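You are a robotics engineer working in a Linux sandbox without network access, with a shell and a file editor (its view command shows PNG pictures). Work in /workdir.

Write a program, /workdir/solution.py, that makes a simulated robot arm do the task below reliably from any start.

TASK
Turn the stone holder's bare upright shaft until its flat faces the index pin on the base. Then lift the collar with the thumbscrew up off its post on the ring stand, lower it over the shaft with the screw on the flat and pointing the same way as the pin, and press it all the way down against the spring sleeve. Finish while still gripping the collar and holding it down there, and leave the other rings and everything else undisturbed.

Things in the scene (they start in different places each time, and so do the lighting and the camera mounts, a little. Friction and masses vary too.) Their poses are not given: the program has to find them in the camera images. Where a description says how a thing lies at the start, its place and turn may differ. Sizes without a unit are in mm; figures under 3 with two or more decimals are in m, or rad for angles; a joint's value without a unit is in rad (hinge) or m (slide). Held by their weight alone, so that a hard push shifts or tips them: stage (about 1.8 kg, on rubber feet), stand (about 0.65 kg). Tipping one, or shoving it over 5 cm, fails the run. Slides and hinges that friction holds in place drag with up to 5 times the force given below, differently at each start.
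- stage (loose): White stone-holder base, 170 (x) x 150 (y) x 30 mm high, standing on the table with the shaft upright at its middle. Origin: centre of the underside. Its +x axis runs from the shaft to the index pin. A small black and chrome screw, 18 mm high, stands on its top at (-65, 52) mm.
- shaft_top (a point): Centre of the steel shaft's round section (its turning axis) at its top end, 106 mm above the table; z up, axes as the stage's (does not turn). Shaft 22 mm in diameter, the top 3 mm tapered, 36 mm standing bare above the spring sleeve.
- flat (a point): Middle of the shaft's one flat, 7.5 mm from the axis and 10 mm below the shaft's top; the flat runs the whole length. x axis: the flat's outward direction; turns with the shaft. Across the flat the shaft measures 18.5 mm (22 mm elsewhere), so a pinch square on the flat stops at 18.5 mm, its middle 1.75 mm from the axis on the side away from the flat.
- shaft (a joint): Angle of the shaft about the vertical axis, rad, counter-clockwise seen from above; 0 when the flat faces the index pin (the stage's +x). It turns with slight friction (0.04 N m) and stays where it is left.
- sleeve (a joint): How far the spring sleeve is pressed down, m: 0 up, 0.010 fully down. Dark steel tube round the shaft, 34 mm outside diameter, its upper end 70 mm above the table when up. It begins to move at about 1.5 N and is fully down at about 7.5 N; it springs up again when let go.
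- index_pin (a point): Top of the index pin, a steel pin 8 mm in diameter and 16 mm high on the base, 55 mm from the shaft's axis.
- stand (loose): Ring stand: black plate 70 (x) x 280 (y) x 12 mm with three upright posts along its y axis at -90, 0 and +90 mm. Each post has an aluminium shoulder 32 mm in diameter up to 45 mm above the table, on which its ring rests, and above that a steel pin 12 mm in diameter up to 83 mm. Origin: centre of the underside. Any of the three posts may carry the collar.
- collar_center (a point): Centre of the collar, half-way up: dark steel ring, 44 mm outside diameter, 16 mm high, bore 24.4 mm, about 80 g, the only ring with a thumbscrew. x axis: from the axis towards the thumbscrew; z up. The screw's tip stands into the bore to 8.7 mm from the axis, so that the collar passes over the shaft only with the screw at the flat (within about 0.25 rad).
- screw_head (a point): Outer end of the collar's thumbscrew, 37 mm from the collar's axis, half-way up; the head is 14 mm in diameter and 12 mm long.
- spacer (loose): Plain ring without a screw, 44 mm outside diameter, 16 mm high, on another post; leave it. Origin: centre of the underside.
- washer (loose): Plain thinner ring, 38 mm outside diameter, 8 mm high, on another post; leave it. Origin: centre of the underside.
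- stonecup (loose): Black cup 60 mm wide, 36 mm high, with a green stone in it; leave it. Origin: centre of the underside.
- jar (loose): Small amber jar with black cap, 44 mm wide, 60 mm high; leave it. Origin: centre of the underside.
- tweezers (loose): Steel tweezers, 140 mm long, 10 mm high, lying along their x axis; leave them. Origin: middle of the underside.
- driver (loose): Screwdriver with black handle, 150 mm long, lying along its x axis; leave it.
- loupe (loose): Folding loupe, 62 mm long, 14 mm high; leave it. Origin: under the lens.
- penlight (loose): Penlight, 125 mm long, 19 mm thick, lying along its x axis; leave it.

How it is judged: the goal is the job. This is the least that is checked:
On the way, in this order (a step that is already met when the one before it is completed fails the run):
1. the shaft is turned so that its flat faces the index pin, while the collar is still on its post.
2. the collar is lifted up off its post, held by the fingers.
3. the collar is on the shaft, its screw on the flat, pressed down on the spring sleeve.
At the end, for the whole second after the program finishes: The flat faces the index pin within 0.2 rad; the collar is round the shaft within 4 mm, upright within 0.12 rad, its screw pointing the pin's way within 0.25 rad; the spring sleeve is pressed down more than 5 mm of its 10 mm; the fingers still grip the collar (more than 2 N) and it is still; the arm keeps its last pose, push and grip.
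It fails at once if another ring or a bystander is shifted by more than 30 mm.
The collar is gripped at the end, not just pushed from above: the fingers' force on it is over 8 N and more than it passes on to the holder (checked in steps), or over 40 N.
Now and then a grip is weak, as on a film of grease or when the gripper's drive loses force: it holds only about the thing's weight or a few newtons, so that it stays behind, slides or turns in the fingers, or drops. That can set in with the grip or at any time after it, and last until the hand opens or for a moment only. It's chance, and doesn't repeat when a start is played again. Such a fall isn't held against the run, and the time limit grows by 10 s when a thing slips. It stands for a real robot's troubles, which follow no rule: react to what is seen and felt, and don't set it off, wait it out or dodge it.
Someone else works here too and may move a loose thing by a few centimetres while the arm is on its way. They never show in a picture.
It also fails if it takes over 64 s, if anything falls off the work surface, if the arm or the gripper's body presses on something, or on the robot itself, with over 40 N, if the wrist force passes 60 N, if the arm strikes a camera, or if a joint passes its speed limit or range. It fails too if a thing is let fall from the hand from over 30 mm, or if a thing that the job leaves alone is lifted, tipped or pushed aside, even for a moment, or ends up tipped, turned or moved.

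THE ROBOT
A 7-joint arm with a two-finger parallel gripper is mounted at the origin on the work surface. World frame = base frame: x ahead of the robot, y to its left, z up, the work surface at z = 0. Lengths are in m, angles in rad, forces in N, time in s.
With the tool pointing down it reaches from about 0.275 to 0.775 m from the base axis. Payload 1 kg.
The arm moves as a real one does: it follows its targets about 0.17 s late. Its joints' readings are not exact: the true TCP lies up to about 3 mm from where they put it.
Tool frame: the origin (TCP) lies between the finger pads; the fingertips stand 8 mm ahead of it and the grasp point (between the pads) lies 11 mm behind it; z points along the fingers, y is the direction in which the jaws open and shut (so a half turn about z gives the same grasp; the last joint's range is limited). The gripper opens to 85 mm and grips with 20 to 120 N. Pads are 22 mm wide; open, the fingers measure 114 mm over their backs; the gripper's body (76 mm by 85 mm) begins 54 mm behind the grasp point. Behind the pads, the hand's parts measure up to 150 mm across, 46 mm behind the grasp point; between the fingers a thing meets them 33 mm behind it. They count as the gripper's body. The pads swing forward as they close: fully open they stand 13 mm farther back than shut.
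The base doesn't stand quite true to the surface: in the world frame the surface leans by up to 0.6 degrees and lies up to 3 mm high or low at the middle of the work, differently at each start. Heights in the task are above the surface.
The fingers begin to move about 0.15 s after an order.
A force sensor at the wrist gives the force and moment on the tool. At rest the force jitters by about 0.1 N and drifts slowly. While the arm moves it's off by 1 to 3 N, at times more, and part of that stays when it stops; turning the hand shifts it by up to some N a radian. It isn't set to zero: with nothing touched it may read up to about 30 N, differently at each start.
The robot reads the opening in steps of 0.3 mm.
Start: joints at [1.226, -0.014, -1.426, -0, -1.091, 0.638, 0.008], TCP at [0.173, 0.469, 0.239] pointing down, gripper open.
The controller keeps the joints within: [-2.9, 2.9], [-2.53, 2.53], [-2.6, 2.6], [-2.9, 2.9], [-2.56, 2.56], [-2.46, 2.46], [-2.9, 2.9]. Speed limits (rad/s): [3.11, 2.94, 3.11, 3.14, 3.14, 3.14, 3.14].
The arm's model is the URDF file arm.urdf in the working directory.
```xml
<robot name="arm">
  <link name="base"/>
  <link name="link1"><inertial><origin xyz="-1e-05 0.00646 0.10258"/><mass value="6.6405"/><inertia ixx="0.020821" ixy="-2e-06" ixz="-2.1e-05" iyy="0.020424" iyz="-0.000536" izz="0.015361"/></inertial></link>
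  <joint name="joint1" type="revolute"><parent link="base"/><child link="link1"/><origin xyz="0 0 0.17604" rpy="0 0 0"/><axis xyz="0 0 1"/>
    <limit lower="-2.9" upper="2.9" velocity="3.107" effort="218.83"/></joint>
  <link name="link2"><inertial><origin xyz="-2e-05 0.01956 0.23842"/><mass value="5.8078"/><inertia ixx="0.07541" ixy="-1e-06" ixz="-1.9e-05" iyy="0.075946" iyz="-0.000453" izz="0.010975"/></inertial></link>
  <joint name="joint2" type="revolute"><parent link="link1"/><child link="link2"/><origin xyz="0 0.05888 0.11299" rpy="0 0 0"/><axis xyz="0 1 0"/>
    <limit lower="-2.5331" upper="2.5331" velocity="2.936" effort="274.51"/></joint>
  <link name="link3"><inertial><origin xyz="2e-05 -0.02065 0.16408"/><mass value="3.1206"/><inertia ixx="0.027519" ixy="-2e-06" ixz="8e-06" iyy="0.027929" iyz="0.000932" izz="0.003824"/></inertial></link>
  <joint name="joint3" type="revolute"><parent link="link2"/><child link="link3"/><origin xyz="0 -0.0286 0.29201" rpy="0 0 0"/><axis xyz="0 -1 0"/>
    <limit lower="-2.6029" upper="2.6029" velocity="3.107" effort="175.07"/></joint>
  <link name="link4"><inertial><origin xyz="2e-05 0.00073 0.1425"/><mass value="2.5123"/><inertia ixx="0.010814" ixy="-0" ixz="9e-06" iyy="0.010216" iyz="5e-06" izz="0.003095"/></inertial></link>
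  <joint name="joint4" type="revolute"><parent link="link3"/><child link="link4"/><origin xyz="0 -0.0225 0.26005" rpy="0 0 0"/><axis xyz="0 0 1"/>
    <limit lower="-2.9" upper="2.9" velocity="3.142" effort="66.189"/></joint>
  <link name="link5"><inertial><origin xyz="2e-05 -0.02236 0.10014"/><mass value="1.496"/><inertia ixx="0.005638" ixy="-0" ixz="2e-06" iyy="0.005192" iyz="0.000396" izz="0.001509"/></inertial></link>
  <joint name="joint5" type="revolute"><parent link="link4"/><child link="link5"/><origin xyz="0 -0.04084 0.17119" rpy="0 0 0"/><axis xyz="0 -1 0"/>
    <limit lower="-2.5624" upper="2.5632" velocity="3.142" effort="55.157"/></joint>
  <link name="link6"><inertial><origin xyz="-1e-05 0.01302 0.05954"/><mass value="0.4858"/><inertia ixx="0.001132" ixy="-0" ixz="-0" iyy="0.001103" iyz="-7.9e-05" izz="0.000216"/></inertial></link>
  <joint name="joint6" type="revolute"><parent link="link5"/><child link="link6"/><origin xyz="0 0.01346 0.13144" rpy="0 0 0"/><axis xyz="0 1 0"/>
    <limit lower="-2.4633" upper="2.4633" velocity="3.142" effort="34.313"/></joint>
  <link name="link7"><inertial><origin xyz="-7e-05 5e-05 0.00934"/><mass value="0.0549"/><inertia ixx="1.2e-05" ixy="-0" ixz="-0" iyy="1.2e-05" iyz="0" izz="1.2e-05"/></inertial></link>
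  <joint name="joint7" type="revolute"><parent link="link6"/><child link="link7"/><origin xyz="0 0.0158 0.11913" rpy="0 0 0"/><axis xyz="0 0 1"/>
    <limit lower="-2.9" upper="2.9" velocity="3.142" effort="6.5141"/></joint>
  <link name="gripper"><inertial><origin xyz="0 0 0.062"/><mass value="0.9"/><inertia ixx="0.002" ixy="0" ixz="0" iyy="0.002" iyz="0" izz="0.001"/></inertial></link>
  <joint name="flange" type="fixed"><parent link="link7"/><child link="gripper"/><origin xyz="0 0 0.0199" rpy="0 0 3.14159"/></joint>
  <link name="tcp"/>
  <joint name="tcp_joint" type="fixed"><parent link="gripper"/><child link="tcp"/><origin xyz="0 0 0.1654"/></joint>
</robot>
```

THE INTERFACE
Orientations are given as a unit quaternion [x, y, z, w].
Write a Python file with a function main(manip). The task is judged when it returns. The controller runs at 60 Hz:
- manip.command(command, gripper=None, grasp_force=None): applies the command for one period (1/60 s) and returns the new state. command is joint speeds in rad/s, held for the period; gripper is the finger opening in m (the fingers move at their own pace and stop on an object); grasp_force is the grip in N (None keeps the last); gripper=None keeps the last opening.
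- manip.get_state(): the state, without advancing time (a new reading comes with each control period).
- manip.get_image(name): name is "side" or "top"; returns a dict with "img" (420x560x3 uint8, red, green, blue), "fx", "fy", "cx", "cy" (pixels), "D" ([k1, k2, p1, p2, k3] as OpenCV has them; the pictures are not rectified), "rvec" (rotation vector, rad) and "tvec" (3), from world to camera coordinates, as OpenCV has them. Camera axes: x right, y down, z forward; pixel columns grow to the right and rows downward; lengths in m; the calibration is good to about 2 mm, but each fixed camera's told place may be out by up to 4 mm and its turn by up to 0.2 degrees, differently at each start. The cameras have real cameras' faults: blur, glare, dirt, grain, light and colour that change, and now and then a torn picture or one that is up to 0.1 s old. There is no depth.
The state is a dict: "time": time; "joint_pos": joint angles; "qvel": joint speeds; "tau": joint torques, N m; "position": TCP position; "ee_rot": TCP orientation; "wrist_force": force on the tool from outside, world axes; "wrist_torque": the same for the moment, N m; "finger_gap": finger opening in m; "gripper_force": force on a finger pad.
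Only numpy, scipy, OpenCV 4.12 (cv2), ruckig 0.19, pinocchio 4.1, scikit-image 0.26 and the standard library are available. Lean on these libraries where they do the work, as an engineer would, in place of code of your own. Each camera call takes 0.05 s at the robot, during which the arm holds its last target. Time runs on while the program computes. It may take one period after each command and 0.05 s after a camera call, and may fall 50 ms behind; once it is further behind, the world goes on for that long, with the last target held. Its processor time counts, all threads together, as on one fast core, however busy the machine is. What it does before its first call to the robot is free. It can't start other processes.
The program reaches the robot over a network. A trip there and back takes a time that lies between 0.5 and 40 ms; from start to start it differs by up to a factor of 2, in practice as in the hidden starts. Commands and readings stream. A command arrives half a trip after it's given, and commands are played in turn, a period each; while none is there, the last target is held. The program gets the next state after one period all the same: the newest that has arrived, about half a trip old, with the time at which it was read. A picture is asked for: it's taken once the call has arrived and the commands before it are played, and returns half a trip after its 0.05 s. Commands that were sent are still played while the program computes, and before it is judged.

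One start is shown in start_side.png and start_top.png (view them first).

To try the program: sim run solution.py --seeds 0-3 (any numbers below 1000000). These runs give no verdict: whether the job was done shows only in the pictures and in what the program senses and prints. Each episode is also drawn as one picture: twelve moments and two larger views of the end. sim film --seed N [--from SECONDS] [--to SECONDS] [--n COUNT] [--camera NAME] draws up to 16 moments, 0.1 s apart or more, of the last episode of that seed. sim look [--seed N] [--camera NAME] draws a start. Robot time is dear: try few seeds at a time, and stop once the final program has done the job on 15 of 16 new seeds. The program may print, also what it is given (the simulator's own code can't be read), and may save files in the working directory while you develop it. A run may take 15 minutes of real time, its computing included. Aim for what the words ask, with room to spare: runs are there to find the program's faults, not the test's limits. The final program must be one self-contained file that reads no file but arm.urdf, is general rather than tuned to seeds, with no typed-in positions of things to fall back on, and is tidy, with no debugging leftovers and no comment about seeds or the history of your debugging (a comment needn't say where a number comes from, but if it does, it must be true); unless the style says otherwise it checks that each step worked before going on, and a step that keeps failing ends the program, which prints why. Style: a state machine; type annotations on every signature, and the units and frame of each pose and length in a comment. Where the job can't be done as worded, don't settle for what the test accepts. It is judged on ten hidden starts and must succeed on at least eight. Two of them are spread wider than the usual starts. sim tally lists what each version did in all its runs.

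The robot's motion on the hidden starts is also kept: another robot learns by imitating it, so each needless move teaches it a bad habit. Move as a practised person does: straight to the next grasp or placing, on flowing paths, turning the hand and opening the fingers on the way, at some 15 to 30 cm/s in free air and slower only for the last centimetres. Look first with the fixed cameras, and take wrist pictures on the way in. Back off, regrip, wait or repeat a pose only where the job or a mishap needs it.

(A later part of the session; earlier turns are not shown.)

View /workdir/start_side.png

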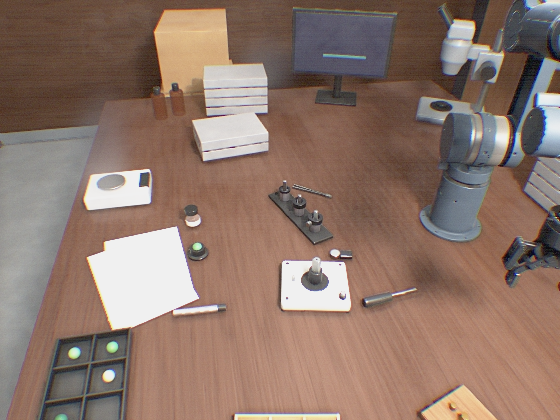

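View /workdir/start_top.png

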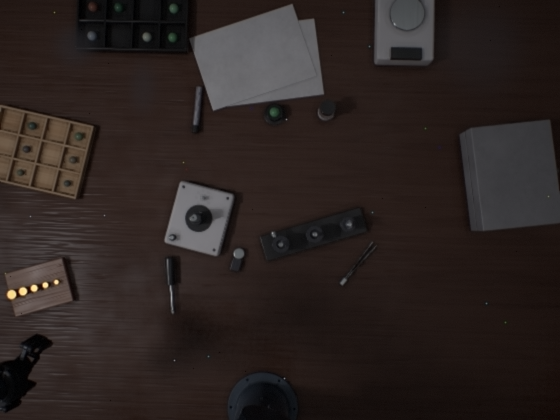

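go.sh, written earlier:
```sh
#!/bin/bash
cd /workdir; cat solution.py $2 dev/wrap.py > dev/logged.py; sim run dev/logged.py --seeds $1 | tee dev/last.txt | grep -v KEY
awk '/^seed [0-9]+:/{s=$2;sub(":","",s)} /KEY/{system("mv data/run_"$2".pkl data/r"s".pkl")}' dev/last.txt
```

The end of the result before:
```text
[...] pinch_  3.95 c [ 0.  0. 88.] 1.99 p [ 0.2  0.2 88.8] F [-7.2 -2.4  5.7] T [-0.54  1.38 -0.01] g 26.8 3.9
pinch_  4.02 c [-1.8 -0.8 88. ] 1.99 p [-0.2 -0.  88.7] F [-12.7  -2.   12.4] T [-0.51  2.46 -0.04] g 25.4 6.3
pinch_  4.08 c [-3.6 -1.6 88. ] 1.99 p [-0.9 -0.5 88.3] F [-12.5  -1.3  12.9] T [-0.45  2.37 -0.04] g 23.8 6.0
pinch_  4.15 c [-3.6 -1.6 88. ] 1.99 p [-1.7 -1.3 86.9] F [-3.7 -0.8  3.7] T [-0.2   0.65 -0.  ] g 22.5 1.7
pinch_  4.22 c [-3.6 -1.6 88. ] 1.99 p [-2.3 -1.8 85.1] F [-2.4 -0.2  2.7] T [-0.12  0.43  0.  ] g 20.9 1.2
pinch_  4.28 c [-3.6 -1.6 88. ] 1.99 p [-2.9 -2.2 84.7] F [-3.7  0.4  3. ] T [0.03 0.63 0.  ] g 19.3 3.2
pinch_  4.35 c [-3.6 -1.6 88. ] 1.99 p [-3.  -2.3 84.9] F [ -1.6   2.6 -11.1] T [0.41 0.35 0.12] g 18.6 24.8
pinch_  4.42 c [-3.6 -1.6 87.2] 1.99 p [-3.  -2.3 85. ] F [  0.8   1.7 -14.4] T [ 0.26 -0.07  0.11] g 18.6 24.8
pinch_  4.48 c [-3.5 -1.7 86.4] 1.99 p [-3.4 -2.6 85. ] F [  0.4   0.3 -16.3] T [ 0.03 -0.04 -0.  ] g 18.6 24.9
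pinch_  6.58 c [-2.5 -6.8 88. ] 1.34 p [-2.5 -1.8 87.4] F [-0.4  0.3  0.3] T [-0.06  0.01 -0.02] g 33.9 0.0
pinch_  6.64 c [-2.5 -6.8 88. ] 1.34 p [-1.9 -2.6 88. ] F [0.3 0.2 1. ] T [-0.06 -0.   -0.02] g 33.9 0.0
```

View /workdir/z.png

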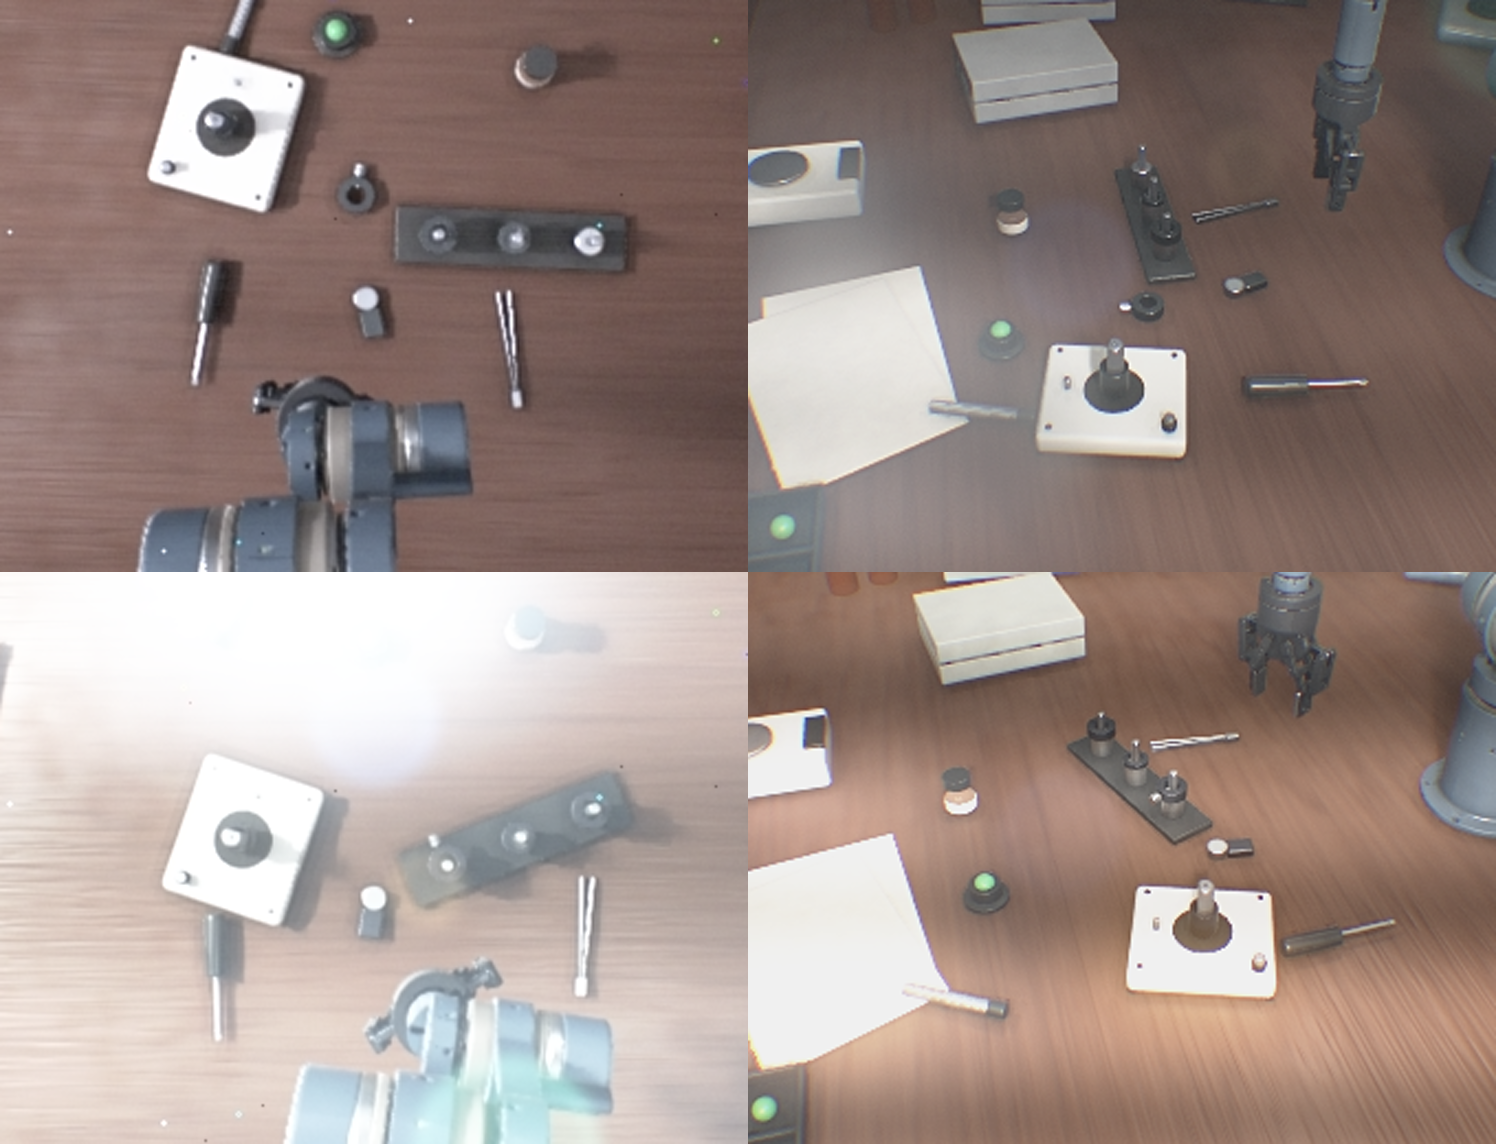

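```bash
cd /workdir; PYTHONPATH=dev python - <<'E'
from ed import *
between("    def contact(self","    def tare(",'''    def contact(self, loaded: Array, below: float) -> Array:
        """Where (x, y; m from the TCP, world axes) an upward push acted on the level `below` m under
        the TCP, given the wrist's raw reading `loaded` at the time."""
        force, moment = np.split(loaded - self.zero, 2)
        return (np.array([-moment[1], moment[0]]) - (SENSOR_RISE + below) * force[:2]) / max(force[2], 1.0)

''')
between("    def give(self","    def release(",'''    def give(self, slack: float) -> Array:
        """Horizontal velocity (m/s, world) that yields to the wrist force beyond `slack` N."""
        force = self.wrench[:2]
        return np.clip(0.0012 * (force - np.clip(force, -slack, slack)), -0.02, 0.02)

    def comply(self, velocity: Array, spin: float) -> None:
        """Moves for one period at `velocity` (x, y; m/s, world) and `spin` (rad/s) while holding something
        that stands on the table: yields sideways and leans on it lightly, so that it is not lifted. The
        target also drifts to where the hand is, which keeps the servos from winding up."""
        lean = np.clip(0.0005 * (self.wrench[2] - 9.0), -0.02, 0.02)
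        drift = 3.0 * (self.position + [*(ARM_LAG * velocity), 0] - self.target[:3])
        self.drive([*(drift + [*(velocity + self.give(0.7)), lean]), spin])

''')
rep("self.robot.drive([*self.robot.give(0.7, 3.0), 0])","self.robot.comply(np.zeros(2), 0.0)")
between("                orbit = spin","            self.settle(0.2)\n            self.check_stage","                robot.comply(spin * turned(lever, np.sign(angle) * done + np.pi / 2), spin)\n")
rep("*robot.give(2.5)[:2]","*robot.give(2.5)")
rep('''    def settle(self''','''    def squeeze(self, force: float) -> None:
        """Closes the fingers slowly on the shaft until a pad feels `force` N, or they have missed it."""
        robot = self.robot
        while robot.state["gripper_force"] < force and robot.opening > 0.008:
            robot.opening -= 0.022 * PERIOD
            robot.step(robot.target)

    def settle(self''')
between("        jaws, touched, shift =","        if not 0.0175",'''        self.squeeze(1.0)
        jaws, shift = heading(robot.target[3] + np.pi / 2), (robot.width - 0.019) / 2
        if shift > 0.0012:  # one pad has touched first: centre the hand before closing further
            robot.opening = robot.state["finger_gap"] - 0.001
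            ticks = int(shift / (0.03 * PERIOD)) + 1
            velocity = np.sign(robot.wrench[:2] @ jaws) * jaws * shift / (ticks * PERIOD)
            for _ in range(ticks):
                robot.drive([*velocity, 0, 0])
        self.squeeze(0.7 * LIGHT_GRIP)
        robot.opening = 0.008
        self.settle(0.1)
        twist = robot.wrench[5]
        self.settle(0.1)
''')
rep("robot.width, robot.wrench[5])","robot.width, (twist + robot.wrench[5]) / 2)")
between("        self.lower(self.thread_pose(rim","        if self.refusals >= 3",'''        goal = self.thread_pose(rim - 0.017)
        for _ in range(3):
            self.lower(goal, rim + np.array([-0.018, -0.010, 0.002, 0.012]), (0.045, 0.022, 0.022, 0.05), 8.0)
            if not self.holding:
                print("The collar slipped out of the fingers.")
                return State.FIND_COLLAR
            if robot.position[2] <= goal[2]:
                return State.PRESS_COLLAR
            robot.hold(0.15)
            if robot.wrench[2] > 6.0:
                break
            goal[:2] = robot.position[:2]  # the taper has guided it in
        print("The collar did not go over the shaft.")
        self.refusals += 1
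        loaded, missed = np.mean(robot.readings, 0), robot.position[:2] - self.thread_pose(rim)[:2]
        robot.rise(max(robot.position[2], rim) + 0.008, NEAR_SPEED)
        robot.hold(0.3)
        robot.tare()
        contact = robot.contact(loaded, self.hang) - turned(self.in_hand[:2], robot.target[3])
        self.in_hand[:2] -= turned(missed + 0.0028 * heading(bearing(contact)), -robot.target[3])
''')
rep("if self.refusals >= 3","if self.refusals >= 4")
rep("MAX_TRIES = 7","MAX_TRIES = 8")
rep("late > 4.0 and","late > 5.0 and")
save()
E
cat > dev/t6.py <<'E'
from common import *
from solution import *
for s in sys.argv[1:]:
    L,P=pickle.load(open(f'data/r{s}.pkl','rb'))
    i=len(L)
    while L[i-1][0]=='press_collar': i-=1
    R=np.array([r for t,r in L[i:]]);k=np.argmax(R[:,10]>11);f=np.convolve(R[:,10],np.ones(3)/3)[:k+1]
    print(s,'base',R[:8,10].mean().round(1),np.interp([.014,.0075,.002],np.minimum.accumulate(R[:k+1,7])[::-1]-R[-1,7],gaussian_filter1d(f,1.5)[::-1]).round(1),'weak',[(t,round(r[0],1),round(r[15])) for t,r in L[::20] if t[:5] in('threa','press') and r[15]<45])
    T=mkview(View,[p[2] for p in P[:3]]);S=mkview(View,[p[2] for p in P[3:6]])
    j=[p[4] for p in P if p[0]=='reach_collar'][0];o=[]
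    for V in (T,S):
        m=lambda p:placed(prism('fl',circle(p[2]),0,.012)+prism('col',circle(.06),.012,.15),[p[0],p[1],0])
        pa=Patch(V,level(circle(.09),.005),5);o.append(fit([pa],m,np.array([0,0,.09]),[.001]*3,[.02,.02,.01],12)*1e3)
    print('    touch',(j['offset']*1e3).round(1),'side-top',(j['se'][:2]*1e3).round(1),'base top',o[0].round(1),'side',o[1].round(1))
E
python dev/t6.py $(seq 0 14)
```

```text
0 base 0.2 [0.6 3.5 7.1] weak []
    touch [-4.9 -2.6] side-top [-5.4 -5.4] base top [ 7.5  1.4 90.2] side [-0.5 -1.2 89.5]
1 base 0.1 [-0.3  3.   6.5] weak []
    touch [ 1.6 -5.1] side-top [ 4.6 -5. ] base top [ 1.  6. 91.] side [ 2.5 -2.2 89.5]
2 base 0.3 [0.3 3.5 6.9] weak []
    touch [-5.8 -0.2] side-top [2.2 3.2] base top [ 4.8  0.2 90.6] side [12.2  7.  89.6]
3 base 1.3 [0.8 3.7 6.8] weak []
    touch [-2.4  1.8] side-top [0.2 3.2] base top [ 0.7 -2.6 92. ] side [-0.9 -1.3 91.6]
4 base 0.1 [0.4 4.  7.4] weak []
    touch [1.5 0.6] side-top [3.2 0.6] base top [ 0.6  1.  90.8] side [ 0.7 -2.3 89.7]
5 base 0.9 [0.9 3.8 7.4] weak []
    touch [-0.8 -0.5] side-top [ 1.1 -3. ] base top [ 3.1  1.8 91.9] side [ 5.6  1.2 89.9]
6 base 0.8 [0.7 3.3 6.5] weak []
    touch [2.3 0.8] side-top [1.7 0.9] base top [ 4.9 -3.8 88.2] side [-2.  -1.3 89.6]
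7 base -0.4 [0.  2.9 6.1] weak []
    touch [0.6 0.5] side-top [ 2.2 -2.5] base top [ 3.2 -2.7 91.1] side [ 2.6 -0.9 90.1]
8 base 0.7 [0.1 3.8 7.3] weak []
    touch [-1.3  1.5] side-top [-2.5 -4. ] base top [ 3.5 -0.7 91.5] side [-3.2 -6.3 90.6]
9 base 0.7 [1.6 4.6 7.8] weak []
    touch [-8.  -1.2] side-top [-1.7  6. ] base top [ 5.   1.6 92.1] side [ 8.   3.9 89.2]
10 base 0.5 [3.  3.7 6.9] weak [('thread_collar', np.float64(21.0), 20), ('thread_collar', np.float64(21.4), 20), ('thread_collar', np.float64(21.7), 20), ('thread_collar', np.float64(22.0), 20), ('thread_collar', np.float64(22.4), 20), ('press_collar', np.float64(22.7), 20), ('press_collar', np.float64(23.0), 20), ('press_collar', np.float64(23.4), 20)]
    touch [-1.5  1.3] side-top [-1.6  3.7] base top [ 2.5 -0.2 92.1] side [-0.9  0.6 89.7]
11 base -0.5 [-0.6  2.9  5.8] weak []
    touch [4. 1.] side-top [ 9.3 -0.2] base top [ 1.  -3.2 89.6] side [ 4.2 -4.8 90.2]
12 base 0.4 [0.2 2.7 5.7] weak [('press_collar', np.float64(19.0), 0), ('press_collar', np.float64(19.3), 0), ('press_collar', np.float64(19.7), 0)]
    touch [-3.3 -3.4] side-top [-0.7  0.9] base top [ 3.5  2.9 91.5] side [ 5.4 -2.7 90.5]
13 base -0.1 [0.2 3.2 7. ] weak []
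    touch [-3.3 -0.1] side-top [-4.5 -2.5] base top [ 3.1  0.3 92.3] side [-1.9 -1.4 91.4]
14 base 1.3 [0.5 3.5 7.2] weak []
    touch [ 0.8 -2.3] side-top [ 4.3 -4. ] base top [ 0.6  1.3 91.8] side [ 5.5 -0.4 90.3]
```

```bash
cd /workdir; PYTHONPATH=dev python - <<'E'
from ed import *
rep('''

@dataclass
class View''','''ROBOT_FOOT = prism("flange", circle(0.09), 0.0, 0.012) + prism("column", circle(0.06), 0.012, 0.15)


@dataclass
class View''')
rep('''CELL = 0.004''','''def camera_error(view: View) -> Array:
    """How far (x, y; m, world) a camera shows the robot's foot from the origin, where it really is."""
    patch = Patch(view, extent(ROBOT_FOOT[:1]), 5)
    if len(patch.used) < 400:
        return np.zeros(2)
    error = fit([patch], lambda p: placed(ROBOT_FOOT, np.array([*p, 0])), np.zeros(2), (0.001, 0.001), (0.02, 0.02), 12)
    return error if np.hypot(*error) < 0.016 else np.zeros(2)


CELL = 0.004''')
rep("self.data.oMi][:7]","self.data.oMi][2:7]")
save()
E
cat > dev/t7.py <<'E'
from common import *
from solution import *
D=[]
for s in sys.argv[1:]:
    L,P=pickle.load(open(f'data/r{s}.pkl','rb'))
    T=mkview(View,[p[2] for p in P[:3]]);S=mkview(View,[p[2] for p in P[3:6]])
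    j=[p[4] for p in P if p[0]=='reach_collar'][0];D.append([j['offset'],-camera_error(T),j['se'][:2],-camera_error(S)])
D=np.array(D)*1e3
for k in (0,1):
    c=np.linalg.lstsq(D[:,1:,k],D[:,0,k],rcond=None)[0];print(c,(D[:,0,k]-D[:,1:,k]@c).round(1))
    for c in ([0,[.45,.25][k],0],[.45,.35,.35]): e=D[:,0,k]-D[:,1:,k]@c;print(c,np.sqrt((e**2).mean()).round(2),abs(e).max().round(1),e.mean().round(1))
E
python dev/t7.py $(seq 0 14)
```

```text
[0.1906 0.7534 0.4631] [ 0.3 -0.5 -0.6 -1.9 -0.1  1.9  0.5  1.1  0.1 -1.5 -0.  -0.8  1.  -0.6  0.7]
[0, 0.45, 0] 2.92 7.2 -1.7
[0.45, 0.35, 0.35] 1.77 3.1 1.2
[0.6335 0.1084 0.0472] [-1.  -1.  -0.3 -0.2  1.   0.9 -1.8 -0.9  1.3 -1.   0.7 -1.1 -1.7  0.2 -0.7]
[0, 0.25, 0] 1.82 3.8 -0.4
[0.45, 0.35, 0.35] 1.31 3.1 -0.5
```

```bash
cd /workdir; PYTHONPATH=dev python - <<'E'
from ed import *
between("        # Both cameras are a little out","        return State.REACH_SHAFT\n\n    def reach_shaft",'''        # Both cameras are a little out. The side one is trusted most across its line of sight, along x.
        by_top, by_side = -camera_error(top), self.stage.side_error[:2] - camera_error(side)
        self.shaft = ShaftBelief(odds * short_turns_first, by_top * [0.3, 0.65] + by_side * [0.55, 0.15])
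''')
rep("late > 5.0","late > 4.7")
save()
E
dev/go.sh 14 dev/f_off.py; dev/go.sh 15-16 dev/f_stage.py; dev/go.sh 12
```

```text
seed 14: ran (42.35 s, 0.98 s of it while the program computed)
  peaks (forces smoothed over 0.04 s; joint_speed as a share of its limit): {'wrist_N': 29.3, 'joint_speed': 0.54}
  printed:
      0.0 survey        w 85.3 Fxy 0 Fz 0..0 flat 1.03 p 0.55 back 0.011 off [-1.61 -1.74] Tz 0.000 stage [482.43 113.63   0.25]
      4.9 pinch_shaft   w 18.6 Fxy 2 Fz -1..6 flat 1.06 p 1.00 back 0.001 off [-1.56 -1.55] Tz 0.133 stage [482.43 113.63   0.25]
      7.2 turn_shaft    w 63.9 Fxy 12 Fz -0..19 flat 0.01 p 1.00 back 0.000 off [ 0.13 -1.96] Tz 0.137 stage [482.43 113.63   0.25]
    injected [-4.89  2.53]
     13.1 carry_collar  w 43.9 Fxy 3 Fz -2..18 z 138.2 Fz 0.5 in_hand [-5.78  2.53 -0.  ] collar [ 456.43 -261.07    0.02] err [-2.85 -6.8 ] stage [482.43 113.63]
    The collar did not go over the shaft.
     15.1 thread_collar w 43.9 Fxy 5 Fz -0..26 z 124.4 Fz 0.1 in_hand [-4.32  1.97 -0.  ] collar [ 456.43 -261.07    0.02] err [ 1.8  -0.03]
    The collar did not go over the shaft.
     16.9 thread_collar w 43.9 Fxy 5 Fz -0..30 z 124.3 Fz 0.3 in_hand [-3.85 -0.13 -0.  ] collar [ 456.43 -261.07    0.02] err [ 1.22 -1.54]
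    The collar did not go over the shaft.
     18.7 thread_collar w 43.9 Fxy 5 Fz -1..30 z 124.4 Fz 0.2 in_hand [-3.28  1.89 -0.  ] collar [ 456.43 -261.07    0.02] err [0.33 2.08]
    The collar did not go over the shaft.
     20.3 thread_collar w 43.9 Fxy 5 Fz -0..30 z 122.2 Fz -0.1 in_hand [-1.91  1.77 -0.  ] collar [ 456.43 -261.07    0.02] err [1.33 0.18]
     26.7 return_collar w 63.9 Fxy 2 Fz -3..2 z 180.4 Fz 0.4 in_hand [ 0.  0. -0.] collar [ 456.43 -261.07    0.02] err [-195.   -280.65]
     26.7 survey        w 63.9 Fxy 0 Fz 0..0 flat 0.01 p 0.51 back 0.007 off [-1.34 -2.89] Tz 0.001 stage [482.09 113.66   0.25]
     31.1 pinch_shaft   w 18.6 Fxy 5 Fz -1..22 flat 0.03 p 0.99 back 0.003 off [ 0.98 -2.27] Tz 0.096 stage [482.09 113.66   0.25]
     31.8 turn_shaft    w 63.9 Fxy 2 Fz -2..26 flat 0.03 p 0.99 back 0.003 off [ 0.98 -2.27] Tz 0.003 stage [482.09 113.66   0.25]
     37.7 carry_collar  w 43.9 Fxy 2 Fz -3..15 z 138.1 Fz -0.1 in_hand [-0.94  0.    0.  ] collar [ 456.56 -261.07   -0.15] err [-2.85 -7.36] stage [482.09 113.66]
     39.2 thread_collar w 43.9 Fxy 4 Fz -1..1 z 99.2 Fz 0.5 in_hand [-0.94  0.    0.  ] collar [ 456.56 -261.07   -0.15] err [0.01 0.2 ]
     41.0 press_collar  w 44.0 Fxy 7 Fz 0..22 z 69.5 Fz 22.2 in_hand [-0.94  0.    0.  ] collar [ 456.56 -261.07   -0.15] err [0.08 0.09]
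    Done: the collar is held down on the shaft.
seed 14 drawn, picture: /workdir/pics/film_24_14.png
1 run
seed 15: ran (39.7 s, 0.97 s of it while the program computed)
  peaks (forces smoothed over 0.04 s; joint_speed as a share of its limit): {'wrist_N': 17.66, 'joint_speed': 0.63}
  printed:
      0.0 survey        w 85.3 Fxy 0 Fz 0..0 flat 0.89 p 0.50 back 0.008 off [-3.27 -1.44] Tz 0.000 stage [590.23 211.42  -0.32]
      5.4 pinch_shaft   w 18.8 Fxy 6 Fz -1..13 flat 0.95 p 0.97 back 0.002 off [-1.6  -0.35] Tz 0.069 stage [590.23 211.42  -0.32]
      7.4 turn_shaft    w 63.9 Fxy 8 Fz -1..7 flat 0.00 p 0.95 back 0.000 off [-0.48 -1.89] Tz -0.009 stage [590.23 211.42  -0.32]
    The collar slipped out of the fingers.
     12.6 carry_collar  w 37.4 Fxy 5 Fz -2..35 z 140.9 Fz 0.8 in_hand [-0.74  0.    0.  ] collar [510.18 -93.94   0.51] err [-13.54 -39.53] stage [590.23 211.42]
     14.2 find_collar   w 63.9 Fxy 2 Fz -2..1 z 179.7 Fz 0.4 in_hand [-0.74  0.    0.  ] collar [284.85 208.02  -0.01] err [-277.64  -97.17] cz 0.0
    The fingers did not close on the collar.
     19.6 find_collar   w 63.9 Fxy 3 Fz -2..1 z 170.9 Fz -0.1 in_hand [-0.74  0.    0.  ] collar [174.56 354.71  -0.41] err [-323.9   -15.87] cz 0.0
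    The fingers did not close on the collar.
     25.5 find_collar   w 63.9 Fxy 2 Fz -2..1 z 177.0 Fz 0.7 in_hand [-0.74  0.    0.  ] collar [ 28.68 334.89  -1.39] err [-442.35   91.5 ] cz 0.0
    The fingers did not close on the collar.
     31.5 find_collar   w 63.9 Fxy 2 Fz -2..2 z 171.1 Fz -0.5 in_hand [-0.74  0.    0.  ] collar [-249.25  373.48   -0.99] err [-563.03  114.67] cz 0.0
    The fingers did not close on the collar.
    Stopped: the fallen collar was not found lying flat anywhere.
seed 16: ran (33.66 s, 1.37 s of it while the program computed)
  peaks (forces smoothed over 0.04 s; joint_speed as a share of its limit): {'wrist_N': 39.33, 'joint_speed': 0.58}; upsets: ['stage was moved 20 mm at 2.3 s']
  printed:
      0.0 survey        w 85.3 Fxy 0 Fz 0..0 flat 0.98 p 0.45 back 0.017 off [-0.6  2. ] Tz 0.000 stage [528.55 155.21  -0.11]
      6.0 pinch_shaft   w 18.8 Fxy 9 Fz -2..6 flat 1.02 p 0.97 back 0.008 off [0.26 3.01] Tz 0.087 stage [547.97 151.21  -0.11]
      8.1 turn_shaft    w 63.9 Fxy 7 Fz -2..11 flat 0.00 p 0.96 back 0.003 off [0.05 3.17] Tz 0.128 stage [547.97 151.21  -0.11]
    The collar slipped out of the fingers.
     14.6 carry_collar  w 38.7 Fxy 2 Fz -2..15 z 139.7 Fz -0.5 in_hand [-1.07  0.   -0.  ] collar [ 378.88 -317.85   -0.97] err [-20.85 -41.91] stage [547.97 151.21]
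     16.0 find_collar   w 63.9 Fxy 2 Fz -1..1 z 178.4 Fz 0.0 in_hand [-1.07  0.   -0.  ] collar [251.54 170.1   -1.52] err [-229.43  -64.43] cz 0.0
    The fingers did not close on the collar.
     21.7 find_collar   w 63.9 Fxy 2 Fz -2..1 z 175.2 Fz 1.0 in_hand [-1.07  0.   -0.  ] collar [173.59 344.03  -1.16] err [-286.83   26.56] cz 0.0
    The fingers did not close on the collar.
     27.3 find_collar   w 63.9 Fxy 2 Fz -3..1 z 177.6 Fz -0.8 in_hand [-1.07  0.   -0.  ] collar [-103.65   70.12    0.46] err [-400.08  144.49] cz 0.0
    The open hand met something on its way down.
    Stopped: the fallen collar was not found lying flat anywhere.
seed 15 drawn, picture: /workdir/pics/film_26_15.png
seed 16 drawn, picture: /workdir/pics/film_26_16.png
2 run
seed 12: ran (17.67 s, 0.54 s of it while the program computed)
  peaks (forces smoothed over 0.04 s; joint_speed as a share of its limit): {'wrist_N': 21.74, 'joint_speed': 0.38}
  printed:
      0.0 survey        w 85.3 Fxy 0 Fz 0..0 flat 0.64 p 0.38 back 0.033 off [-5.27 -1.49] Tz 0.000 stage [440.35 334.16  -0.23]
      4.5 pinch_shaft   w 19.4 Fxy 5 Fz 0..6 flat 0.75 p 0.91 back 0.010 off [-4.23 -1.02] Tz 0.077 stage [440.35 334.16  -0.23]
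      6.5 turn_shaft    w 63.9 Fxy 12 Fz -1..20 flat -0.01 p 0.89 back 0.004 off [-4.7  -0.12] Tz 0.005 stage [440.35 334.16  -0.23]
     12.8 carry_collar  w 44.1 Fxy 5 Fz -3..32 z 138.7 Fz 0.1 in_hand [-0.91  0.    0.  ] collar [632.51 -96.    -0.43] err [  6.05 -10.24] stage [440.35 334.16]
     14.4 thread_collar w 44.1 Fxy 8 Fz -1..8 z 98.8 Fz 0.6 in_hand [-0.91  0.    0.  ] collar [632.51 -96.    -0.43] err [-1.61  0.08]
     16.3 press_collar  w 44.2 Fxy 7 Fz -0..21 z 67.5 Fz 20.9 in_hand [-0.91  0.    0.  ] collar [632.51 -96.    -0.43] err [-1.52  0.45]
    Done: the collar is held down on the shaft.
seed 12 drawn, picture: /workdir/pics/film_27_12.png
1 run
```

```bash
cd /workdir; cat > dev/v5.py <<'E'
from common import *
from solution import *
ims=[]
for s in sys.argv[1:]:
    L,P=pickle.load(open(f'data/{s}.pkl','rb'))
    for c in('top','side'):
        p=[p for p in P if p[0]=='find_collar' and p[1]==c][2];ims.append(crop(mkview(View,[p[2]]),COLLAR,75,55,5,ctr=[*p[4]['stage'][:2],.03],only=['x']))
sheet(ims,2)
E
for s in 10 11 15 16; do cp data/r$s.pkl data/d$s.pkl; done; python dev/v5.py d15 d16
python - <<'E'
import pickle,numpy as np
np.set_printoptions(precision=2,suppress=True,linewidth=200)
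L,_=pickle.load(open('data/r14.pkl','rb'))
R=np.array([r for t,r in L if t=='thread_collar' and r[0]<21])
on=np.flatnonzero((R[1:,10]>5)&(R[:-1,10]<=5))
for k in on:
    b=R[k-12:k-3,8:14].mean(0);print('pos',R[k,5:8]*1e3)
    for a in (1,4,8,14):
        w=R[k+a:k+a+4,8:14].mean(0)-b;print('  ',w,(np.array([-w[4],w[3]])-.195*w[:2])/w[2]*1e3)
print(L[-1][1][5:8]*1e3)
E
python dev/pl.py 12 grasp,carry 3 | head -22
```

View /workdir/z.png

```text
pos [489.42 110.76 115.67]
   [-0.76  0.02 14.2  -0.04  0.37 -0.  ] [-15.65  -3.1 ]
   [-2.12 -0.34 18.8  -0.09  0.68  0.  ] [-14.03  -1.44]
   [-3.2  -0.72 22.38 -0.14  0.92  0.01] [-13.07   0.21]
   [-4.17 -0.63 25.86 -0.16  1.11  0.01] [-11.49  -1.3 ]
pos [487.82 111.04 115.74]
   [-1.04  0.38 16.72  0.    0.34 -0.  ] [-8.25 -4.32]
   [-2.79 -0.07 23.7  -0.05  0.76  0.  ] [-9.   -1.65]
   [-4.02 -0.25 25.81 -0.1   1.    0.01] [-8.51 -1.92]
   [-4.83 -0.41 28.45 -0.12  1.18  0.01] [-8.32 -1.38]
pos [486.98 112.9  116.  ]
   [-0.78 -0.34 14.   -0.08  0.22 -0.  ] [-4.93 -0.75]
   [-2.33 -0.52 22.22 -0.18  0.65 -0.  ] [-8.83 -3.45]
   [-4.01  0.19 24.91 -0.07  0.99 -0.02] [-8.24 -4.5 ]
   [-5.08 -0.08 28.54 -0.13  1.21 -0.02] [-7.65 -3.98]
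pos [486.93 110.81 115.93]
   [-0.52  0.44 14.36  0.07  0.25  0.  ] [-10.58  -1.19]
   [-2.39  0.51 21.9   0.07  0.7   0.  ] [-10.57  -1.39]
   [-3.92  0.32 24.74  0.04  1.01  0.01] [-9.84 -0.95]
   [-4.89  0.33 28.64  0.03  1.24  0.02] [-9.92 -1.38]
[484.05 111.72  69.45]
grasp_  9.48 c [ 0.  0. 54.] -0.43 p [-0.3 -0.  60.7] F [0.6 1.1 0.6] T [0.07 0.02 0.04] g 63.9 0.0
grasp_  9.53 c [ 0.  0. 54.] -0.43 p [-0.5  0.  57.7] F [ 0.2  0.7 -0.1] T [0.07 0.03 0.03] g 63.9 0.0
grasp_  9.58 c [ 0.  0. 54.] -0.43 p [-0.4 -0.  55.9] F [0.4 0.9 0.2] T [0.07 0.03 0.04] g 63.9 0.0
grasp_  9.63 c [ 0.  0. 54.] -0.43 p [-0.1 -0.1 55.3] F [0.3 0.9 0.6] T [0.07 0.02 0.04] g 63.9 0.0
grasp_  9.68 c [ 0.  0. 54.] -0.43 p [ 0.4 -0.1 55.3] F [0.4 0.9 0.3] T [0.07 0.02 0.04] g 59.4 0.0
grasp_  9.73 c [ 0.  0. 54.] -0.43 p [ 0.6 -0.2 55.3] F [0.2 0.9 0.6] T [0.07 0.01 0.04] g 52.2 0.0
grasp_  9.78 c [ 0.  0. 54.] -0.43 p [ 0.8 -0.2 55.3] F [0.2 0.9 0.5] T [0.07 0.01 0.04] g 48.5 0.0
grasp_  9.83 c [ 0.  0. 54.] -0.43 p [ 0.8 -0.2 55.3] F [0.1 1.  0.6] T [0.07 0.01 0.04] g 46.6 0.0
grasp_  9.88 c [ 0.  0. 54.] -0.43 p [ 0.9 -0.2 55.3] F [-0.5 -0.2  1. ] T [-0.07  0.07  0.02] g 44.5 0.3
carry_  9.93 c [ 0.  0. 54.] -0.43 p [ 1.  -0.2 55.4] F [-1.3  1.1  9.7] T [0.08 0.25 0.04] g 43.2 24.8
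carry_  9.98 c [ 0.  -0.  54.2] -0.43 p [ 1.  -0.2 55.4] F [-2.   1.3 10.9] T [0.11 0.38 0.04] g 43.2 25.0
carry_ 10.03 c [ 0.  -0.  55.3] -0.43 p [ 1.  -0.2 55.4] F [-2.   1.3 10.7] T [0.1  0.39 0.03] g 43.2 25.0
carry_ 10.08 c [ 0.1 -0.1 58.4] -0.43 p [ 1.  -0.2 55.4] F [-2.   1.2 10.6] T [0.1  0.39 0.04] g 43.2 25.0
carry_ 10.13 c [ 0.3 -0.1 63.1] -0.43 p [ 1.  -0.3 55.4] F [-2.1  1.3 10.7] T [0.1  0.39 0.03] g 43.2 25.0
carry_ 10.18 c [ 0.5 -0.2 68.6] -0.43 p [ 1.  -0.2 55.5] F [-5.   2.1 32.3] T [0.16 0.9  0.03] g 42.4 59.4
carry_ 10.23 c [ 0.7 -0.3 74.1] -0.43 p [ 1.1 -0.2 55.8] F [ 1.1  0.9 -0.3] T [ 0.06 -0.04  0.03] g 42.1 60.8
carry_ 10.28 c [ 0.9 -0.4 79.6] -0.43 p [-0.3 -0.  56.6] F [ 0.6  1.  -1.9] T [0.05 0.01 0.04] g 42.1 60.8
carry_ 10.33 c [ 1.  -0.5 85.1] -0.43 p [-2.1  0.2 59.2] F [ 2.1  0.  -2.5] T [-0.08 -0.25  0.03] g 42.1 60.9
carry_ 10.38 c [ 1.2 -0.6 90.6] -0.43 p [-2.2  0.1 64.3] F [ 0.   0.8 -0.9] T [0.08 0.04 0.03] g 42.1 60.8
carry_ 10.43 c [ 1.4 -0.7 96.1] -0.43 p [-1.4 -0.2 71.3] F [ 0.1  1.2 -1. ] T [0.07 0.05 0.04] g 42.1 60.8
carry_ 10.48 c [  1.6  -0.7 101.6] -0.43 p [ 0.1 -0.5 79. ] F [ 0.2  1.1 -0.3] T [0.06 0.02 0.05] g 42.1 60.8
carry_ 10.53 c [  1.8  -0.8 107.1] -0.43 p [ 1.5 -0.8 86.6] F [-0.1  1.1  0.1] T [0.05 0.01 0.04] g 42.1 60.8
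```

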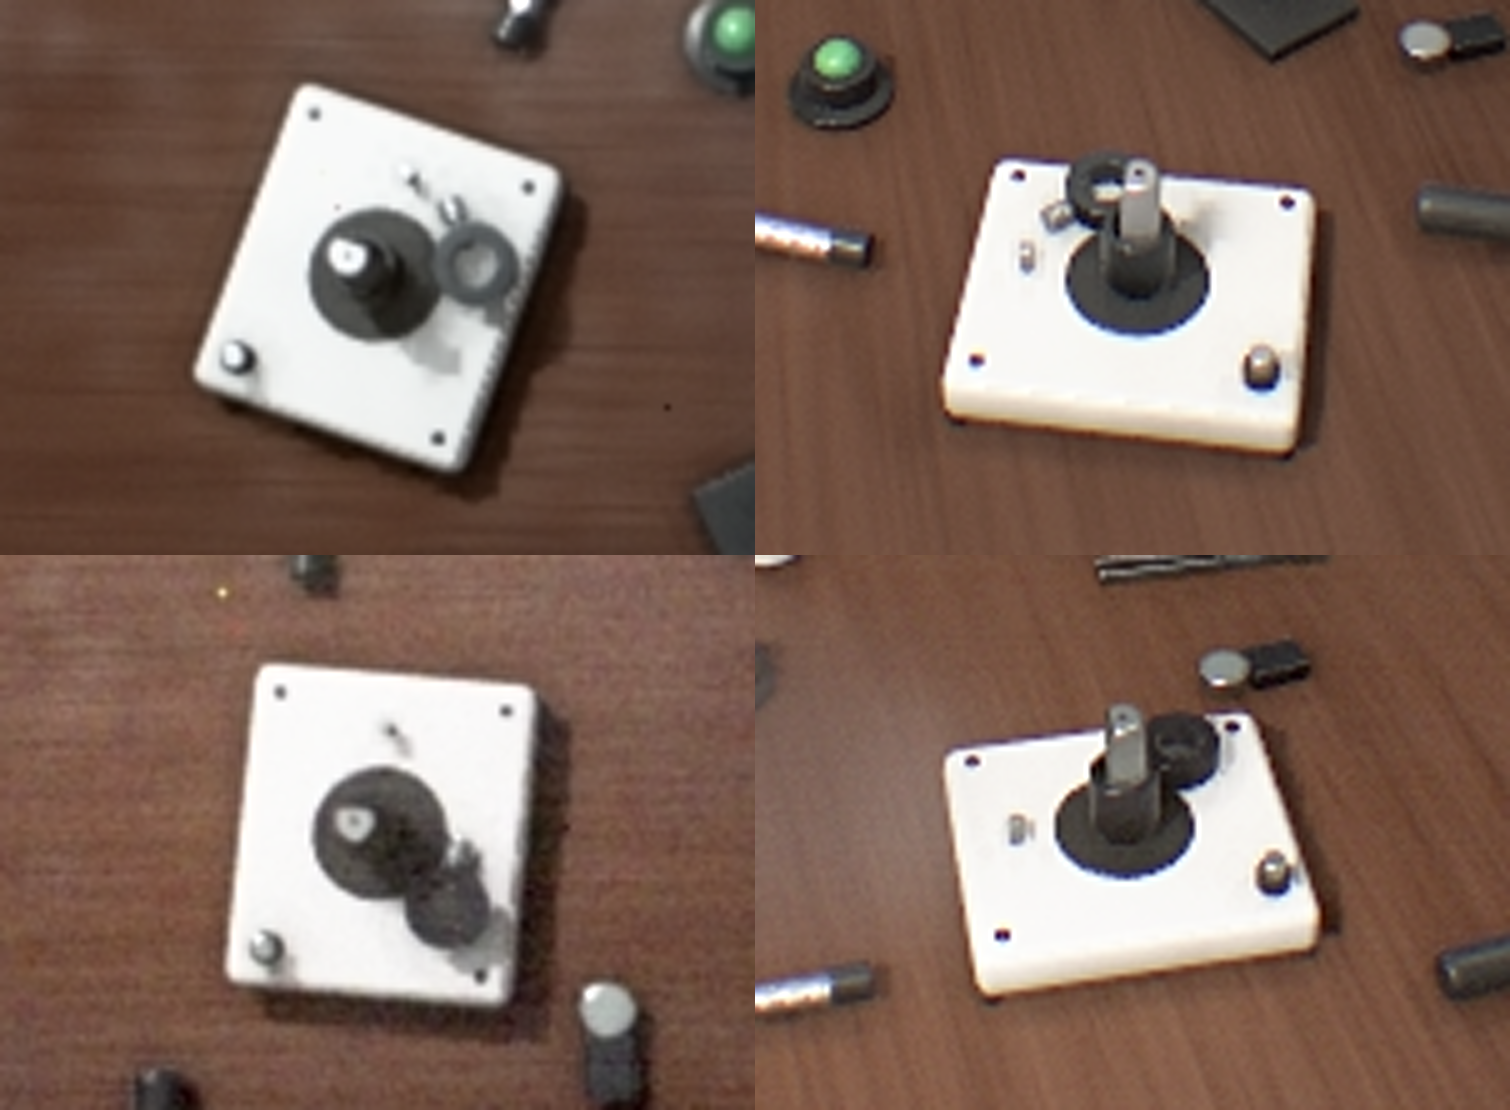

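```bash
cd /workdir; PYTHONPATH=dev python - <<'E'
from ed import *
rep("        loaded, missed = np.mean(robot.readings, 0), robot.position[:2] - self.thread_pose(rim)[:2]\n","        loaded = np.mean(robot.readings, 0)\n")
rep("turned(missed + 0.0028 * heading(bearing(contact)), -robot.target[3])","0.003 * heading(bearing(contact) - robot.target[3])")
rep("robot.move(lift, NEAR_SPEED, CLEAR_Z - robot.target[2] - 0.012)","robot.move(lift, NEAR_SPEED, unless=lambda: robot.position[2] > self.collar_z + self.hang + 0.001)")
rep("axes: Array, z: float, contrast: int = 1) ->","axes: Array, z: float) ->")
rep("and how clearly its screw stands out there: brighter than the ground, or darker if `contrast` is -1.","and how brightly its screw stands out there.")
rep("shine = contrast * np.array([sample(","shine = np.array([sample(")
between("def ring_map","FLAT_STEP =",'''def ring_map(view: View, corner: Array, z: float, cell: float, cells: int) -> Array:
    """Per cell of a square plan on the level z (m, world): how much it looks like the middle of a dark ring."""
    plan = cv2.GaussianBlur(view.plan(darkness(view), corner, z, cell, (cells, cells)), (0, 0), 1)
    rim, outside = (np.array([np.roll(plan, np.round(at / cell).astype(int), (0, 1)) for at in circle(radius)[::2]])
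                    for radius in (0.017, 0.028))
    edge, hole = np.sort(rim - outside, 0)[2:8].mean(0), np.median(rim, 0) - plan
    return (edge + 0.3 * np.minimum(hole, edge)) * view.plan(view.clear, corner, z, cell, (cells, cells))


def search_fallen(before: View, top: View, stage: Array, stand: Array, near: Array) -> Array | None:
    """Middle of the underside (m, world) of a collar that has fallen round the place `near` (x, y):
    the clearest dark ring that the view `before` does not show. None if there is none."""
    cell, cells = 0.0025, 200
    corner = near - cell * cells / 2
    places = corner + cell * np.dstack(np.meshgrid(np.arange(cells), np.arange(cells)))
    floor, score = np.zeros((cells, cells)), np.zeros((cells, cells))
    for pose, size, z in ((stage, STAGE_SIZE, STAGE_Z + 0.001), (stand, PLATE_SIZE, PLATE_Z)):
        floor[np.all(abs(turned(places - pose[:2], -pose[2])) < np.array(size) / 2, 2)] = z
    for z in np.unique(floor):
        old, new = (ring_map(view, corner, z + COLLAR_HEIGHT, cell, cells) for view in (before, top))
        score[floor == z] = (new - np.maximum(cv2.dilate(old, np.ones((3, 3))), 0))[floor == z]
    for axis in (stage[:2], *posts(stand)):
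        score[np.linalg.norm(places - axis, axis=2) < 0.035] = 0
    score[abs(np.linalg.norm(places, axis=2) - 0.54) > 0.26] = 0  # out of the arm's reach
    score *= 1 - 2 * np.linalg.norm(places - near, axis=2)
    at = np.unravel_index(score.argmax(), score.shape)
    return np.array([*places[at], floor[at]]) if score[at] > 0.12 else None


def fallen_yaw(befores: Sequence[View], views: Sequence[View], place: Array, shift: Array) -> float:
    """Direction (rad, world) of the screw of a collar lying at `place`: where something narrow has
    appeared beside it. Its ground has moved by `shift` (x, y) since the views `befores`; all m, world."""
    yaws = np.arange(120) * np.pi / 60
    heads = level(place[:2] + SCREW_REACH * heading(yaws).T, place[2] + COLLAR_HEIGHT / 2)
    score = np.zeros(len(yaws))
    for before, view, weight in zip(befores, views, (1.0, 0.5)):
        change = np.log((sample(view, view.image, heads) + 10) / (sample(before, before.image, heads - [*shift, 0]) + 10))
        change = gaussian_filter1d(np.linalg.norm(change - np.median(change, 0), axis=1), 2, mode="wrap")
        score += weight * np.maximum(change - np.maximum(np.roll(change, 8), np.roll(change, -8)), 0)
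        if place[2] < STAGE_Z:
            score += weight * sample(view, glints(view), heads)
    return wrap(yaws[score.argmax()])


def roomiest_skew(top: View, collar: Array, z: float, uprights: Array) -> float:
    """Turn of the hand from the screw's direction (rad) for a collar lying at height z that keeps the
    fingers clear of `uprights` (x, y; m, world) and, on the table, puts them on the plainest ground."""
    ground = np.median(sample(top, top.image, level(circle(0.036, *collar[:2]), z)), 0)
    finger = np.mgrid[-0.014:0.0141:0.004, 0.028:0.0521:0.004].reshape(2, -1).T

    def crowding(skew: float) -> float:
        spots = collar[:2] + turned(np.vstack([finger, -finger]), collar[2] + skew)
        room = np.linalg.norm(spots[:, None] - uprights, axis=2).min()
        clutter = np.abs(sample(top, top.image, level(spots, z + 0.01)) - ground).mean() / ground.mean()
        return 50 * max(0.035 - room, 0) + (clutter if z == 0 else 0) + 0.08 * abs(skew)

    return min(np.linspace(-0.65, 0.65, 11), key=crowding)


''')
between("        stage, stand = self.stage.pose, self.stand.pose\n","def main(",'''        stage, stand = self.stage.pose, self.stand.pose
        post, at_shaft = posts(stand)[self.home], np.linalg.norm(lost_at - self.axis) < 0.03
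        self.skew = 0.0
        rough, shine = search_screw(views, post[None], SHOULDER_Z)
        if np.linalg.norm(lost_at - post) < 0.06 and shine > 0.12:
            self.collar, self.collar_z = fit_collar(views, stand, rough, SHOULDER_Z, 0.004), SHOULDER_Z
        elif at_shaft and on_sleeve(self.stage, side):
            self.collar, self.collar_z = stage.copy(), SLEEVE_Z
        elif (place := search_fallen(self.first_top, top, stage, stand, lost_at)) is not None:
            self.collar_z = place[2]
            shift = (stage + self.stage.side_error - self.stage.first_pose)[:2] * (self.collar_z > STAGE_Z)
            yaw = fallen_yaw([self.first_top, self.stage.first_view.shifted(side_error)], views, place, shift)
            self.collar = fit_collar([top], stand, np.array([*place[:2], yaw]), self.collar_z, 0.002)
            self.skew = roomiest_skew(top, self.collar, self.collar_z, np.vstack([stage[:2], posts(stand)]))
        elif at_shaft and self.collar_z != CAUGHT_Z:
            self.collar, self.collar_z = stage.copy(), CAUGHT_Z
        else:
            raise Failure("the lost collar was not found")
        return State.REACH_COLLAR


''')
rep('''        views = [top, side.shifted((self.stage.side_error + self.stand.side_error)[:2] / 2)]
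''','''        side_error = (self.stage.side_error + self.stand.side_error)[:2] / 2
        views = [top, side.shifted(side_error)]
''')
rep("LIGHT_GRIP, FIRM_GRIP =","CAUGHT_Z = SHAFT_Z - 0.008  # m, underside of a collar that hangs on the shaft's end\nLIGHT_GRIP, FIRM_GRIP =")
rep('''        self.robot.opening = COLLAR_OPENING
        if self.collar_z == SHOULDER_Z:
            self''','''        if self.collar_z == SHOULDER_Z:
            self.robot.opening = COLLAR_OPENING
            self''')
rep('''            self.robot.move(self.grasp_pose(CLEAR_Z))''','''            self.robot.opening = NARROW_OPENING
            self.robot.move(self.grasp_pose(CLEAR_Z))''')
rep("SHAFT_OPENING, COLLAR_OPENING = 0.044, 0.064","SHAFT_OPENING, COLLAR_OPENING, NARROW_OPENING = 0.044, 0.064, 0.055")
rep("robot.grip = 0.054,","robot.grip = NARROW_OPENING,");rep("release(0.054)","release(NARROW_OPENING)")
save()
E
cat > dev/t8.py <<'E'
from common import *
import solution
from solution import *
class M:
    def get_state(s): return s.st
    def get_image(s,n): return s.q.pop(0)
def view(ps):
    m=M();m.st=ps[0][3];m.q=[p[2] for p in ps];return Robot(m).look('x',len(ps))
if __name__=='__main__':
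  ims=[]
  for s in sys.argv[1:]:
    L,P=pickle.load(open(f'data/{s}.pkl','rb'))
    i=[k for k,p in enumerate(P) if p[0]=='find_collar' and p[1]=='top'][0];j=P[i][4]
    T0,S0,T,S=view(P[:3]),view(P[3:6]),view(P[i:i+3]),view(P[i+3:i+6])
    near=[r for t,r in L if t=='find_collar'][0][5:7];se=(j['se']+j['sde'])[:2]/2
    pl=search_fallen(T0,T,j['stage'],j['stand'],near);print(s,pl)
    if pl is None: continue
    y=fallen_yaw([T0,S0.shifted(se)],[T,S.shifted(se)],pl,(j['stage']-P[6][4]['stage'])[:2]*(pl[2]>.03))
    c=fit_collar([T],j['stand'],np.r_[pl[:2],y],pl[2],.002);print(y,c,roomiest_skew(T,c,pl[2],np.vstack([j['stage'][:2],posts(j['stand'])])))
    ims+=[crop(V,placed(COLLAR,c,pl[2]),25,25,6) for V in(T,S.shifted(se))]+[cv2.resize((T.image*(.5+.5*T.clear[...,None]))[...,::-1].astype(np.uint8),(306,306))]
  sheet(ims,3)
E
python dev/t8.py d10 d11 d15 d16
python - <<'E'
import pickle,numpy as np
for s in list(range(10))+[11,12]:
    L,P=pickle.load(open(f'data/r{s}.pkl','rb'));j=[p[4] for p in P if p[0]=='carry_collar'][-1]
    R=np.array([r for t,r in L if t=='press_collar']);y=R[0,4];a=j['stage'][:2]+j['offset']-j['in_hand'][0]*np.array([np.cos(y),np.sin(y)])
    print(s,((j['sde']-j['se'])[:2]*1e3).round(1),((R[15:25,5:7].mean(0)-a)*1e3).round(1),(np.array([-R[15:25,12].mean(),R[15:25,11].mean()])/.195).round(1))
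E
```

View /workdir/z.png

```text
d10 [ 0.5429 -0.0021  0.    ]
0.15707963267948966 [ 0.5408  0.0035 -0.0415] 0.0
d11 None
d15 [0.5953 0.156  0.031 ]
-2.7750735106709836 [ 0.5932  0.1564 -3.1607] -0.65
d16 [0.5071 0.1111 0.031 ]
1.466076571675237 [0.5063 0.1122 1.7098] -0.52
0 [1.3 4.5] [ 0.3 -0.1] [-2.   0.1]
1 [-2.6 -1.1] [0.6 0.3] [-0.  0.]
2 [2.2 6.3] [0.7 0.1] [0. 0.]
3 [ 0.2 -0.4] [ 0. -0.] [-4.4  1.5]
4 [ 3.7 -0. ] [0.  0.1] [-3.2  0.7]
5 [1.5 4.3] [-0.3  0. ] [-3.5 -0.6]
6 [-0.   0.5] [1.4 0.4] [ 2.7 -0.6]
7 [2.1 0.7] [0.4 0.2] [-0.1 -0.4]
8 [1.4 1.1] [ 0.5 -0. ] [ 0.  -0.3]
9 [2.1 5.1] [-0.3 -0.2] [-3.8 -3.2]
11 [-0.3  0.2] [0.5 0.1] [-0.  -0.3]
12 [ 3.7 -5.6] [-1.6  0.1] [-3.6  0.6]
```

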